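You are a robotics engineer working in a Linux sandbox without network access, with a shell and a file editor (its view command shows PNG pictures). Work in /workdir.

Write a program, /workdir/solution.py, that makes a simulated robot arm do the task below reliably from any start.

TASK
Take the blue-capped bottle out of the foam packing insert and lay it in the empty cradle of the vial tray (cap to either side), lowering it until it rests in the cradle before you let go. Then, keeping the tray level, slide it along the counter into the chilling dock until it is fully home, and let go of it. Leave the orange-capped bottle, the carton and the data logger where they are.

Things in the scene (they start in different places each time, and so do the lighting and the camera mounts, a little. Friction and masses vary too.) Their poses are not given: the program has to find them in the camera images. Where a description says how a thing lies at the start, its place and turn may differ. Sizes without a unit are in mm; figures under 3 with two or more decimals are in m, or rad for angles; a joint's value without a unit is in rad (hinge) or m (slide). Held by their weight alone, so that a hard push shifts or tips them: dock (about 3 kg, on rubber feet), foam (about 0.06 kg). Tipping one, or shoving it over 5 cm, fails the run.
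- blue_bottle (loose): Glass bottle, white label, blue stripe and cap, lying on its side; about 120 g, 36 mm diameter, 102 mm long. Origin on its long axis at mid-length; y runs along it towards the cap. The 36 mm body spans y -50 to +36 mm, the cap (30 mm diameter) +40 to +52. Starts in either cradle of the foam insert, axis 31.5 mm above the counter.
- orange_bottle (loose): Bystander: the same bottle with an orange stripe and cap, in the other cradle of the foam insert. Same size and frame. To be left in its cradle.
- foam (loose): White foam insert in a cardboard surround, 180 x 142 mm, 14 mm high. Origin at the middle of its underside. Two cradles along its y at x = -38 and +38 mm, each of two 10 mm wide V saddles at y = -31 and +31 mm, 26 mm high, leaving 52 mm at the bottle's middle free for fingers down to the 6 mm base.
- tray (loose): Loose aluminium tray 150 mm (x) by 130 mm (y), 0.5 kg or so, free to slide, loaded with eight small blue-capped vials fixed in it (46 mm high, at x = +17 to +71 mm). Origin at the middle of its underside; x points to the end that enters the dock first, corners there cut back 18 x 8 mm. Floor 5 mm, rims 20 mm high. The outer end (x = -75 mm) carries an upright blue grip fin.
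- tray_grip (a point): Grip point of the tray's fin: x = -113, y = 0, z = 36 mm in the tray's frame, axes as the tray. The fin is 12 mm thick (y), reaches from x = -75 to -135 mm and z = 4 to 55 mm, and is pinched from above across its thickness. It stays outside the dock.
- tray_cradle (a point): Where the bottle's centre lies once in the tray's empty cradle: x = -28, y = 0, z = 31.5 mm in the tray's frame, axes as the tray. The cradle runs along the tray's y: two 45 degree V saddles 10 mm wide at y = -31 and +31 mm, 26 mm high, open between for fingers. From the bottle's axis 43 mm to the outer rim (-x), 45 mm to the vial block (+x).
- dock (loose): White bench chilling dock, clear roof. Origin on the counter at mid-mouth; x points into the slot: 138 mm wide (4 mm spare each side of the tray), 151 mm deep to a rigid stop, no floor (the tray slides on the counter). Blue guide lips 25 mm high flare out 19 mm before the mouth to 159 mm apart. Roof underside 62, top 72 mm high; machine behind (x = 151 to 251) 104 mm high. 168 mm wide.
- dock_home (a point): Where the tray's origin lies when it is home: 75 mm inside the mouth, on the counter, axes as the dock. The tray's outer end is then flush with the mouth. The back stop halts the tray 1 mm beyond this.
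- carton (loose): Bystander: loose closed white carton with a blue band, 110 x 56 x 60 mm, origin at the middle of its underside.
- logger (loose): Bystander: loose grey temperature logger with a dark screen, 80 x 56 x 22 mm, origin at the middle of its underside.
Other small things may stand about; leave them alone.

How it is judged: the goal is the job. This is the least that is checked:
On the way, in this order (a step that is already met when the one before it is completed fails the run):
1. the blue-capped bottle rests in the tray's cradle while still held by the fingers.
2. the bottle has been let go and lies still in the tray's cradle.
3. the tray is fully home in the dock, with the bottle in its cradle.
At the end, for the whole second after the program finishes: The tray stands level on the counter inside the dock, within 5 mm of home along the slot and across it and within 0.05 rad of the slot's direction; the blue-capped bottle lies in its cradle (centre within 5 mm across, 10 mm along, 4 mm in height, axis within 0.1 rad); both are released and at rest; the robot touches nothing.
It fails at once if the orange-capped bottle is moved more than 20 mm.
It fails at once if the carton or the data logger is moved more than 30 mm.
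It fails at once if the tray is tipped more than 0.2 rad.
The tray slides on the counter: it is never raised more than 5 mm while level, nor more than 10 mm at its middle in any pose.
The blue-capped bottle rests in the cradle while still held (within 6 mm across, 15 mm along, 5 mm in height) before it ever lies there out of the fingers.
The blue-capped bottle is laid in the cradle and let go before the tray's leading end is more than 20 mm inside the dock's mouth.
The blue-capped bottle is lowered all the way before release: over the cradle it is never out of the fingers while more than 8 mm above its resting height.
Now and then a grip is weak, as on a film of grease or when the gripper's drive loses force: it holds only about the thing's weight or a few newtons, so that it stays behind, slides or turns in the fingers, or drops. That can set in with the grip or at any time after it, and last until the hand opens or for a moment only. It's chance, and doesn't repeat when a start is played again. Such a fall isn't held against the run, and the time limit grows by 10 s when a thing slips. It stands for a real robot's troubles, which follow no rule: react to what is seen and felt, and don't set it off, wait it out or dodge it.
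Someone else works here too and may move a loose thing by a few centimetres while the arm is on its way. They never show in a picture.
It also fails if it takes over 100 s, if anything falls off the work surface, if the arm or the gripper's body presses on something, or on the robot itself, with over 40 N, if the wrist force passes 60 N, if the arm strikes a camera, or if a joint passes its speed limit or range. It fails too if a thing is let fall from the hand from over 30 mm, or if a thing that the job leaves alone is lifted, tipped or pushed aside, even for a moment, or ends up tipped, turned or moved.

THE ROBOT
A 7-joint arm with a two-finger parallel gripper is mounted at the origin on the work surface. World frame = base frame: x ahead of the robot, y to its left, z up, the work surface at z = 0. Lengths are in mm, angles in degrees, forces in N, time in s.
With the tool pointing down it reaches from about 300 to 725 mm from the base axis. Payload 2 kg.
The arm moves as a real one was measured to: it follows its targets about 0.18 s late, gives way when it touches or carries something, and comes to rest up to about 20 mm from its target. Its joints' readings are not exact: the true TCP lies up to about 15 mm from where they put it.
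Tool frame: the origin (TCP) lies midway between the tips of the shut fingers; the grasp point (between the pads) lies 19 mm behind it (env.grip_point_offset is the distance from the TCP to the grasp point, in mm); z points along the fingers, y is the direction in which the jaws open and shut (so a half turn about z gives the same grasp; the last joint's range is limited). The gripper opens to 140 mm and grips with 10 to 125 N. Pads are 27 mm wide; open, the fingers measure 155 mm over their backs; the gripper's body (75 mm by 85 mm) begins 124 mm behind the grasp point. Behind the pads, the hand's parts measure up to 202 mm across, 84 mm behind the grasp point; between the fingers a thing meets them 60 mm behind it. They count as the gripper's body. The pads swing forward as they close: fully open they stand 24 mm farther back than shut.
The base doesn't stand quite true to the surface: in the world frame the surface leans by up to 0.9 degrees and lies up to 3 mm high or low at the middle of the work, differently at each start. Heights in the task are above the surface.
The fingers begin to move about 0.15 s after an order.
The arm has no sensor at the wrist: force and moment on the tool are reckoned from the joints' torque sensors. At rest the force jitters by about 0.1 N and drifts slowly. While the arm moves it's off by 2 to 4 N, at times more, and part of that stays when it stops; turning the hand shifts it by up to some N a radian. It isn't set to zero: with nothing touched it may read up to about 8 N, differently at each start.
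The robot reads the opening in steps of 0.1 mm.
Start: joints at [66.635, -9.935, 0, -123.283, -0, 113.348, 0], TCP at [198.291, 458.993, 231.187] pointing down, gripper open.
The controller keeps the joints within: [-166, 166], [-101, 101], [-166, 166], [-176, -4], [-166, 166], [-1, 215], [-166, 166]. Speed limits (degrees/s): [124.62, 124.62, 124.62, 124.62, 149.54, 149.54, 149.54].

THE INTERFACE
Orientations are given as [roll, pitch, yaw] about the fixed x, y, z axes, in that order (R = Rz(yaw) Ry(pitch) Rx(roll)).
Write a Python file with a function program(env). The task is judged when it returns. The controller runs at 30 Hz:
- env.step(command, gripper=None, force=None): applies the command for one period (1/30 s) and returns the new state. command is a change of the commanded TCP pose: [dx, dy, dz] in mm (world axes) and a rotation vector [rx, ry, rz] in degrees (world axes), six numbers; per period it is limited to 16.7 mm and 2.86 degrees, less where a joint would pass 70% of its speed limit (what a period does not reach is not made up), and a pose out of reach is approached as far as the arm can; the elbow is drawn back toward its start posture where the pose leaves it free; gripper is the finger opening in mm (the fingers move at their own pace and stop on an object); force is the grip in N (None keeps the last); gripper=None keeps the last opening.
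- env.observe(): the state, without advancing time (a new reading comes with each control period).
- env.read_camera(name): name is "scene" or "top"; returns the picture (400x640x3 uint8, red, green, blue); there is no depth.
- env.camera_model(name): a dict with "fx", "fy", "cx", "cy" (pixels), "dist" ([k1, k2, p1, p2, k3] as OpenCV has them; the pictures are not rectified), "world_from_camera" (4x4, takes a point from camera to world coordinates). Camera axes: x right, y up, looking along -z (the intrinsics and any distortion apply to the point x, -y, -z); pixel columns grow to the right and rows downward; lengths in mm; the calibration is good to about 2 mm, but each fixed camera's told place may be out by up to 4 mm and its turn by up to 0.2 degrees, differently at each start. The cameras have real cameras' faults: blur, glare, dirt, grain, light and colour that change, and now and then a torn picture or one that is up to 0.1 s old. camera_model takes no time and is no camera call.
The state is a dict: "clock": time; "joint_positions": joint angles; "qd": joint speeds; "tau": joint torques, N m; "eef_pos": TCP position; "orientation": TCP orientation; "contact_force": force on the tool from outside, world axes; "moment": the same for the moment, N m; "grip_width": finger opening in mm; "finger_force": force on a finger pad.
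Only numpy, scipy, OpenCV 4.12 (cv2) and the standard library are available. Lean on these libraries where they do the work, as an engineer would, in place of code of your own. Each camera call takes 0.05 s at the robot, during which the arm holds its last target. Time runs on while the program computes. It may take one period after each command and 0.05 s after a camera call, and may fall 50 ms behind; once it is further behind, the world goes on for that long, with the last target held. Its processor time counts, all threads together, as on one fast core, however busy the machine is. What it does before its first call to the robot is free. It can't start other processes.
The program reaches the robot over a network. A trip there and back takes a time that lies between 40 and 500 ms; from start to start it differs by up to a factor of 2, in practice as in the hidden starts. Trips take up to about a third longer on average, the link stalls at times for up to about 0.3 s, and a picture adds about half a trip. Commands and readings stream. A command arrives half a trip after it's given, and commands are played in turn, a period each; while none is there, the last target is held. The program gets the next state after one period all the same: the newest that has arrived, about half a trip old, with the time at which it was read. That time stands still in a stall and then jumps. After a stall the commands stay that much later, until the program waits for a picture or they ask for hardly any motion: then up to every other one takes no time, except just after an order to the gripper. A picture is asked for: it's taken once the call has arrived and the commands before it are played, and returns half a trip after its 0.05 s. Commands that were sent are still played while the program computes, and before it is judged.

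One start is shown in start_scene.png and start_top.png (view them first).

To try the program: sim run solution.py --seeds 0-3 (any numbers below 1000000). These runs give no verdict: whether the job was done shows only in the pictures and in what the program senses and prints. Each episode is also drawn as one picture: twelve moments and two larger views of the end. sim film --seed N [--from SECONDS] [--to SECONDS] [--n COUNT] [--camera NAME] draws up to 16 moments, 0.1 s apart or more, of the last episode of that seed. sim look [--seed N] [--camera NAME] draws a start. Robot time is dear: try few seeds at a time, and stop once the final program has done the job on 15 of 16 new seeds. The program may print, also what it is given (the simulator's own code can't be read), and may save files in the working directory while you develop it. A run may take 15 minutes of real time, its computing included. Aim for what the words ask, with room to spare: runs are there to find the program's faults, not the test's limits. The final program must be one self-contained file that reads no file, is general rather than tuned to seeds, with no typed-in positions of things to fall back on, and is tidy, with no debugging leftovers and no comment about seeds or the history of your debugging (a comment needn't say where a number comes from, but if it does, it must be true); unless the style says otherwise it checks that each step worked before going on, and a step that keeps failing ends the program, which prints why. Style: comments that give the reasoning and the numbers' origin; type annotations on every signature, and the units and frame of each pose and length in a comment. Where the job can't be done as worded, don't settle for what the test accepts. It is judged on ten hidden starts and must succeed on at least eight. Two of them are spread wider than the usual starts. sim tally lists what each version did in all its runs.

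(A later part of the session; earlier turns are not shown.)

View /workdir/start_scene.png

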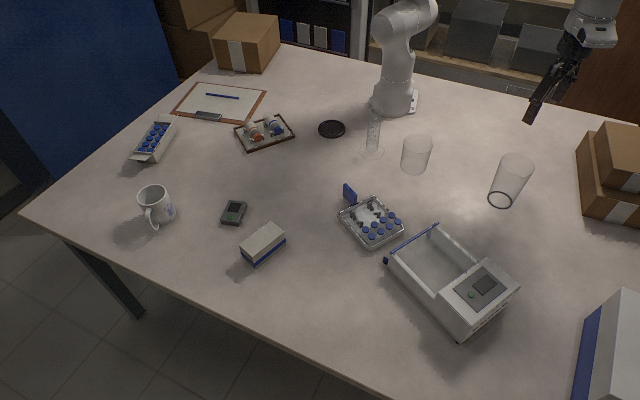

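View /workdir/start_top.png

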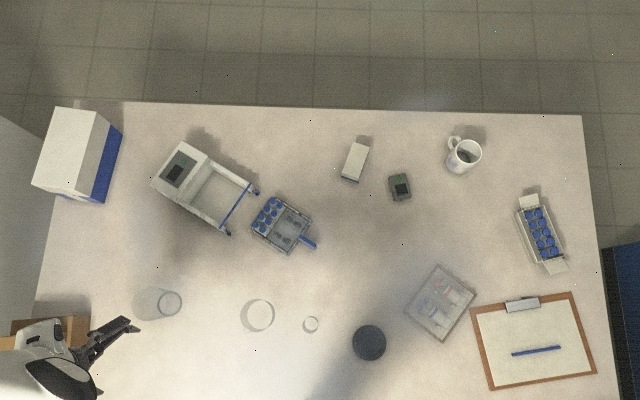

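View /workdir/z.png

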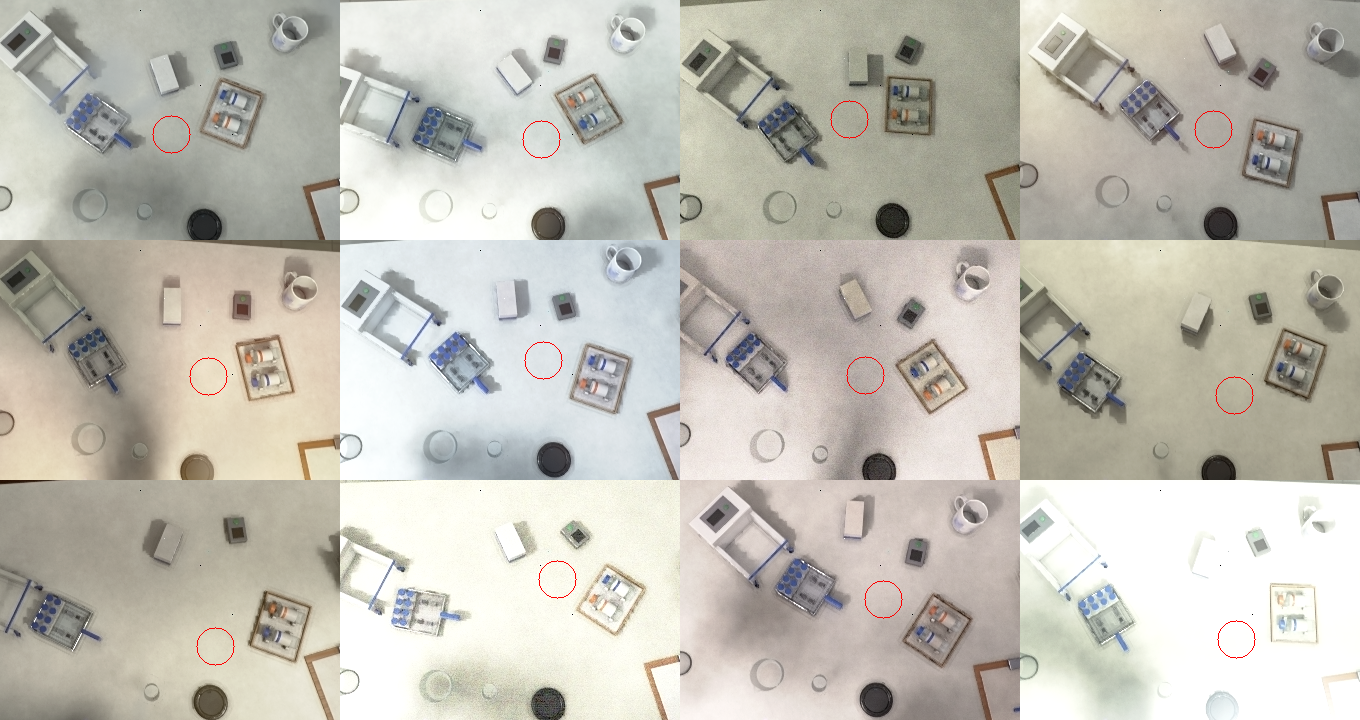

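```bash
cd /workdir; cat solution.py tail.py > dev.py; time sim run dev.py --seeds 4-6; sim tally | tail -2
```

```text
seed 4: ran (56.64 s, 2.19 s of it while the program computed)
  peaks (forces smoothed over 0.04 s; joint_speed as a share of its limit): {'wrist_N': 10.1, 'joint_speed': 0.64}
  printed:
      1.1 s  tray at [536. 192.] mm, 37.1 degrees, match 0.93
      1.1 s  dock at [613. 289.] mm, 48.2 degrees, match 0.90
      1.1 s  foam at [ 544. -345.] mm, 15.7 degrees, match 0.97
      5.8      hand False [517. 172.  87.] [0. 0. 0.]
      7.8      hand True [524. 176. 108.] [-5.7  6.7  4. ]
               track tray [ 0. -0.] -0.0 0.92
     16.6      hand True [ 494. -172.   24.] [ 3.7 -2.1 -1.6]
     18.9 s  the hand is [-13.8   4.8  -5.6] mm from its reading at the tray, [-9.2  2.3 -6.8] mm by the foam
     20.9      hand True [ 510. -352.   87.] [ 1.4 -0.1 -0.6]
               track foam [-0.2  0.1] 0.2 0.96
     26.6 s  bottle lifted [-1.1  0.5]
               track tray [ 0.5 -0.1] 0.0 0.94
     36.9 s  bottle down: hand 0.1 mm above its place, cap off by [-3.4  1.9] mm
     40.9      hand True [445. 122.  94.] [-0.   0.3 -0.1]
               track tray [-0.3  0. ] -0.1 0.92
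               track dock [-0. -0.] 0.0 0.92
     40.9 s  the bottle lies [-0.   3.4  0. ] mm from the cradle's middle
               track tray [ 1.3 -5.2] -0.7 0.94
               track dock [0.  0.1] -0.0 0.9
     45.4 s  lined up: -123.7, -6.2 mm, -1.7 degrees in the dock's frame
               track tray [0.5 0.8] 0.2 0.95
               track dock [0. 0.] 0.0 0.89
     47.3 s  lined up: -122.6, -2.8 mm, -0.2 degrees in the dock's frame
     55.0      hand True [590. 261.  87.] [ 0.7  1.7 -0. ]
               track tray [1.4 1.6] -0.2 0.9
               track dock [ 0.5 -0.2] 0.1 0.9
     55.0 s  let go: the tray is -0.5 mm along, 1.9 mm across and -0.6 degrees from home
    DONE
    saved 1
seed 5: ran (57.35 s, 2.54 s of it while the program computed)
  peaks (forces smoothed over 0.04 s; joint_speed as a share of its limit): {'wrist_N': 10.08, 'joint_speed': 0.64}
  printed:
      1.8 s  tray at [538. 109.] mm, 37.5 degrees, match 0.90
      1.8 s  dock at [613. 220.] mm, 53.1 degrees, match 0.94
      1.8 s  foam at [ 452. -320.] mm, 156.2 degrees, match 0.94
      6.8      hand True [520.  87.  88.] [-4.9  5.4  3. ]
               track tray [-0.1  1.9] -2.0 0.9
     15.5      hand True [ 521. -155.   17.] [ 4.6 -1.2 -2.4]
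     17.8 s  the hand is [-8.2  4.3 -2.7] mm from its reading at the tray, [-0.7  5.   0.2] mm by the foam
     20.1      hand True [ 486. -339.   90.] [ 1.   2.6 -1.3]
               track foam [0. 0.] 0.0 0.94
     24.8 s  bottle lifted [0.2 1. ]
               track tray [ 2.  -3.4] 2.4 0.96
     34.8 s  bottle down: hand 1.5 mm above its place, cap off by [-1.4 -2.7] mm
     39.5      hand True [453.  42.  94.] [ 0.8  0.  -0.5]
               track tray [ 2.3 -1.1] -1.1 0.88
               track dock [0. 0.] 0.0 0.94
     39.5 s  the bottle lies [0.  1.4 0. ] mm from the cradle's middle
               track tray [ 0.4 -3.2] -0.5 0.95
               track dock [0. 0.] 0.0 0.94
     45.4 s  lined up: -123.1, -9.5 mm, -0.7 degrees in the dock's frame
               track tray [0.2 0.9] 0.0 0.95
               track dock [0. 0.] 0.0 0.94
     47.3 s  lined up: -121.9, -3.6 mm, 0.5 degrees in the dock's frame
     55.7      hand True [592. 187.  86.] [ 2.7  3.  -0.7]
               track tray [4.2 0.5] -0.2 0.85
               track dock [ 0.  -0.3] -0.0 0.9
     55.7 s  let go: the tray is -0.6 mm along, 1.8 mm across and -0.1 degrees from home
    DONE
    saved 2
seed 6: ran (59.03 s, 2.52 s of it while the program computed)
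  peaks (forces smoothed over 0.04 s; joint_speed as a share of its limit): {'wrist_N': 9.29, 'joint_speed': 0.51}
  printed:
      1.4 s  tray at [538. 233.] mm, 48.6 degrees, match 0.92
      1.4 s  dock at [610. 324.] mm, 54.8 degrees, match 0.90
      1.4 s  foam at [ 504. -312.] mm, 34.0 degrees, match 0.92
      5.9      hand False [521. 210.  87.] [0. 0. 0.]
      8.0      hand True [528. 216. 109.] [-2.1  5.8  1.3]
               track tray [-0.  0.] -0.0 0.9
     17.9      hand True [ 496. -112.   19.] [ 3.4 -1.5 -1.7]
     20.0 s  the hand is [-7.9  5.  -6.3] mm from its reading at the tray, [-2.7  4.1 -5.4] mm by the foam
     22.4      hand True [ 544. -294.   88.] [ 0.8  2.  -1.1]
               track foam [-0.8  0.1] -0.2 0.91
     29.4 s  bottle lifted [-1.1 -1. ]
               track tray [ 1.  -0.6] 0.2 0.87
     38.9 s  bottle down: hand 2.2 mm above its place, cap off by [-1.4 -0.2] mm
     42.8      hand True [459. 153.  94.] [-0.4 -0.   0.3]
               track tray [ 3.  -0.5] -1.9 0.91
               track dock [-0.3 -0.1] -0.1 0.91
     42.8 s  the bottle lies [-0.  -0.4  0. ] mm from the cradle's middle
               track tray [ 0.7 -4.7] -0.5 0.93
               track dock [0.  0.4] 0.0 0.91
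     47.7 s  lined up: -112.5, -5.9 mm, -1.6 degrees in the dock's frame
               track tray [0.2 0.5] -0.2 0.92
               track dock [-0. -0.] -0.0 0.91
     49.7 s  lined up: -111.4, -3.6 mm, -0.3 degrees in the dock's frame
     57.4      hand True [590. 293.  86.] [-0.   0.6  0. ]
               track tray [1.  1.1] 0.4 0.92
               track dock [ 1.  -0.3] 0.2 0.92
     57.4 s  let go: the tray is -1.1 mm along, 1.2 mm across and 0.0 degrees from home
    DONE
    saved 3
seed 4 drawn, picture: /workdir/pics/film_17_4.png
seed 5 drawn, picture: /workdir/pics/film_17_5.png
seed 6 drawn, picture: /workdir/pics/film_17_6.png
3 run
version 5, dev.py: 3 runs, on seeds 4-6; peak wrist force 10 N, highest fall 0 mm, largest shift of a thing to be left alone 4 mm
The program as it stands hasn't run.

real	1m24.827s
user	0m0.025s
sys	0m0.012s
```

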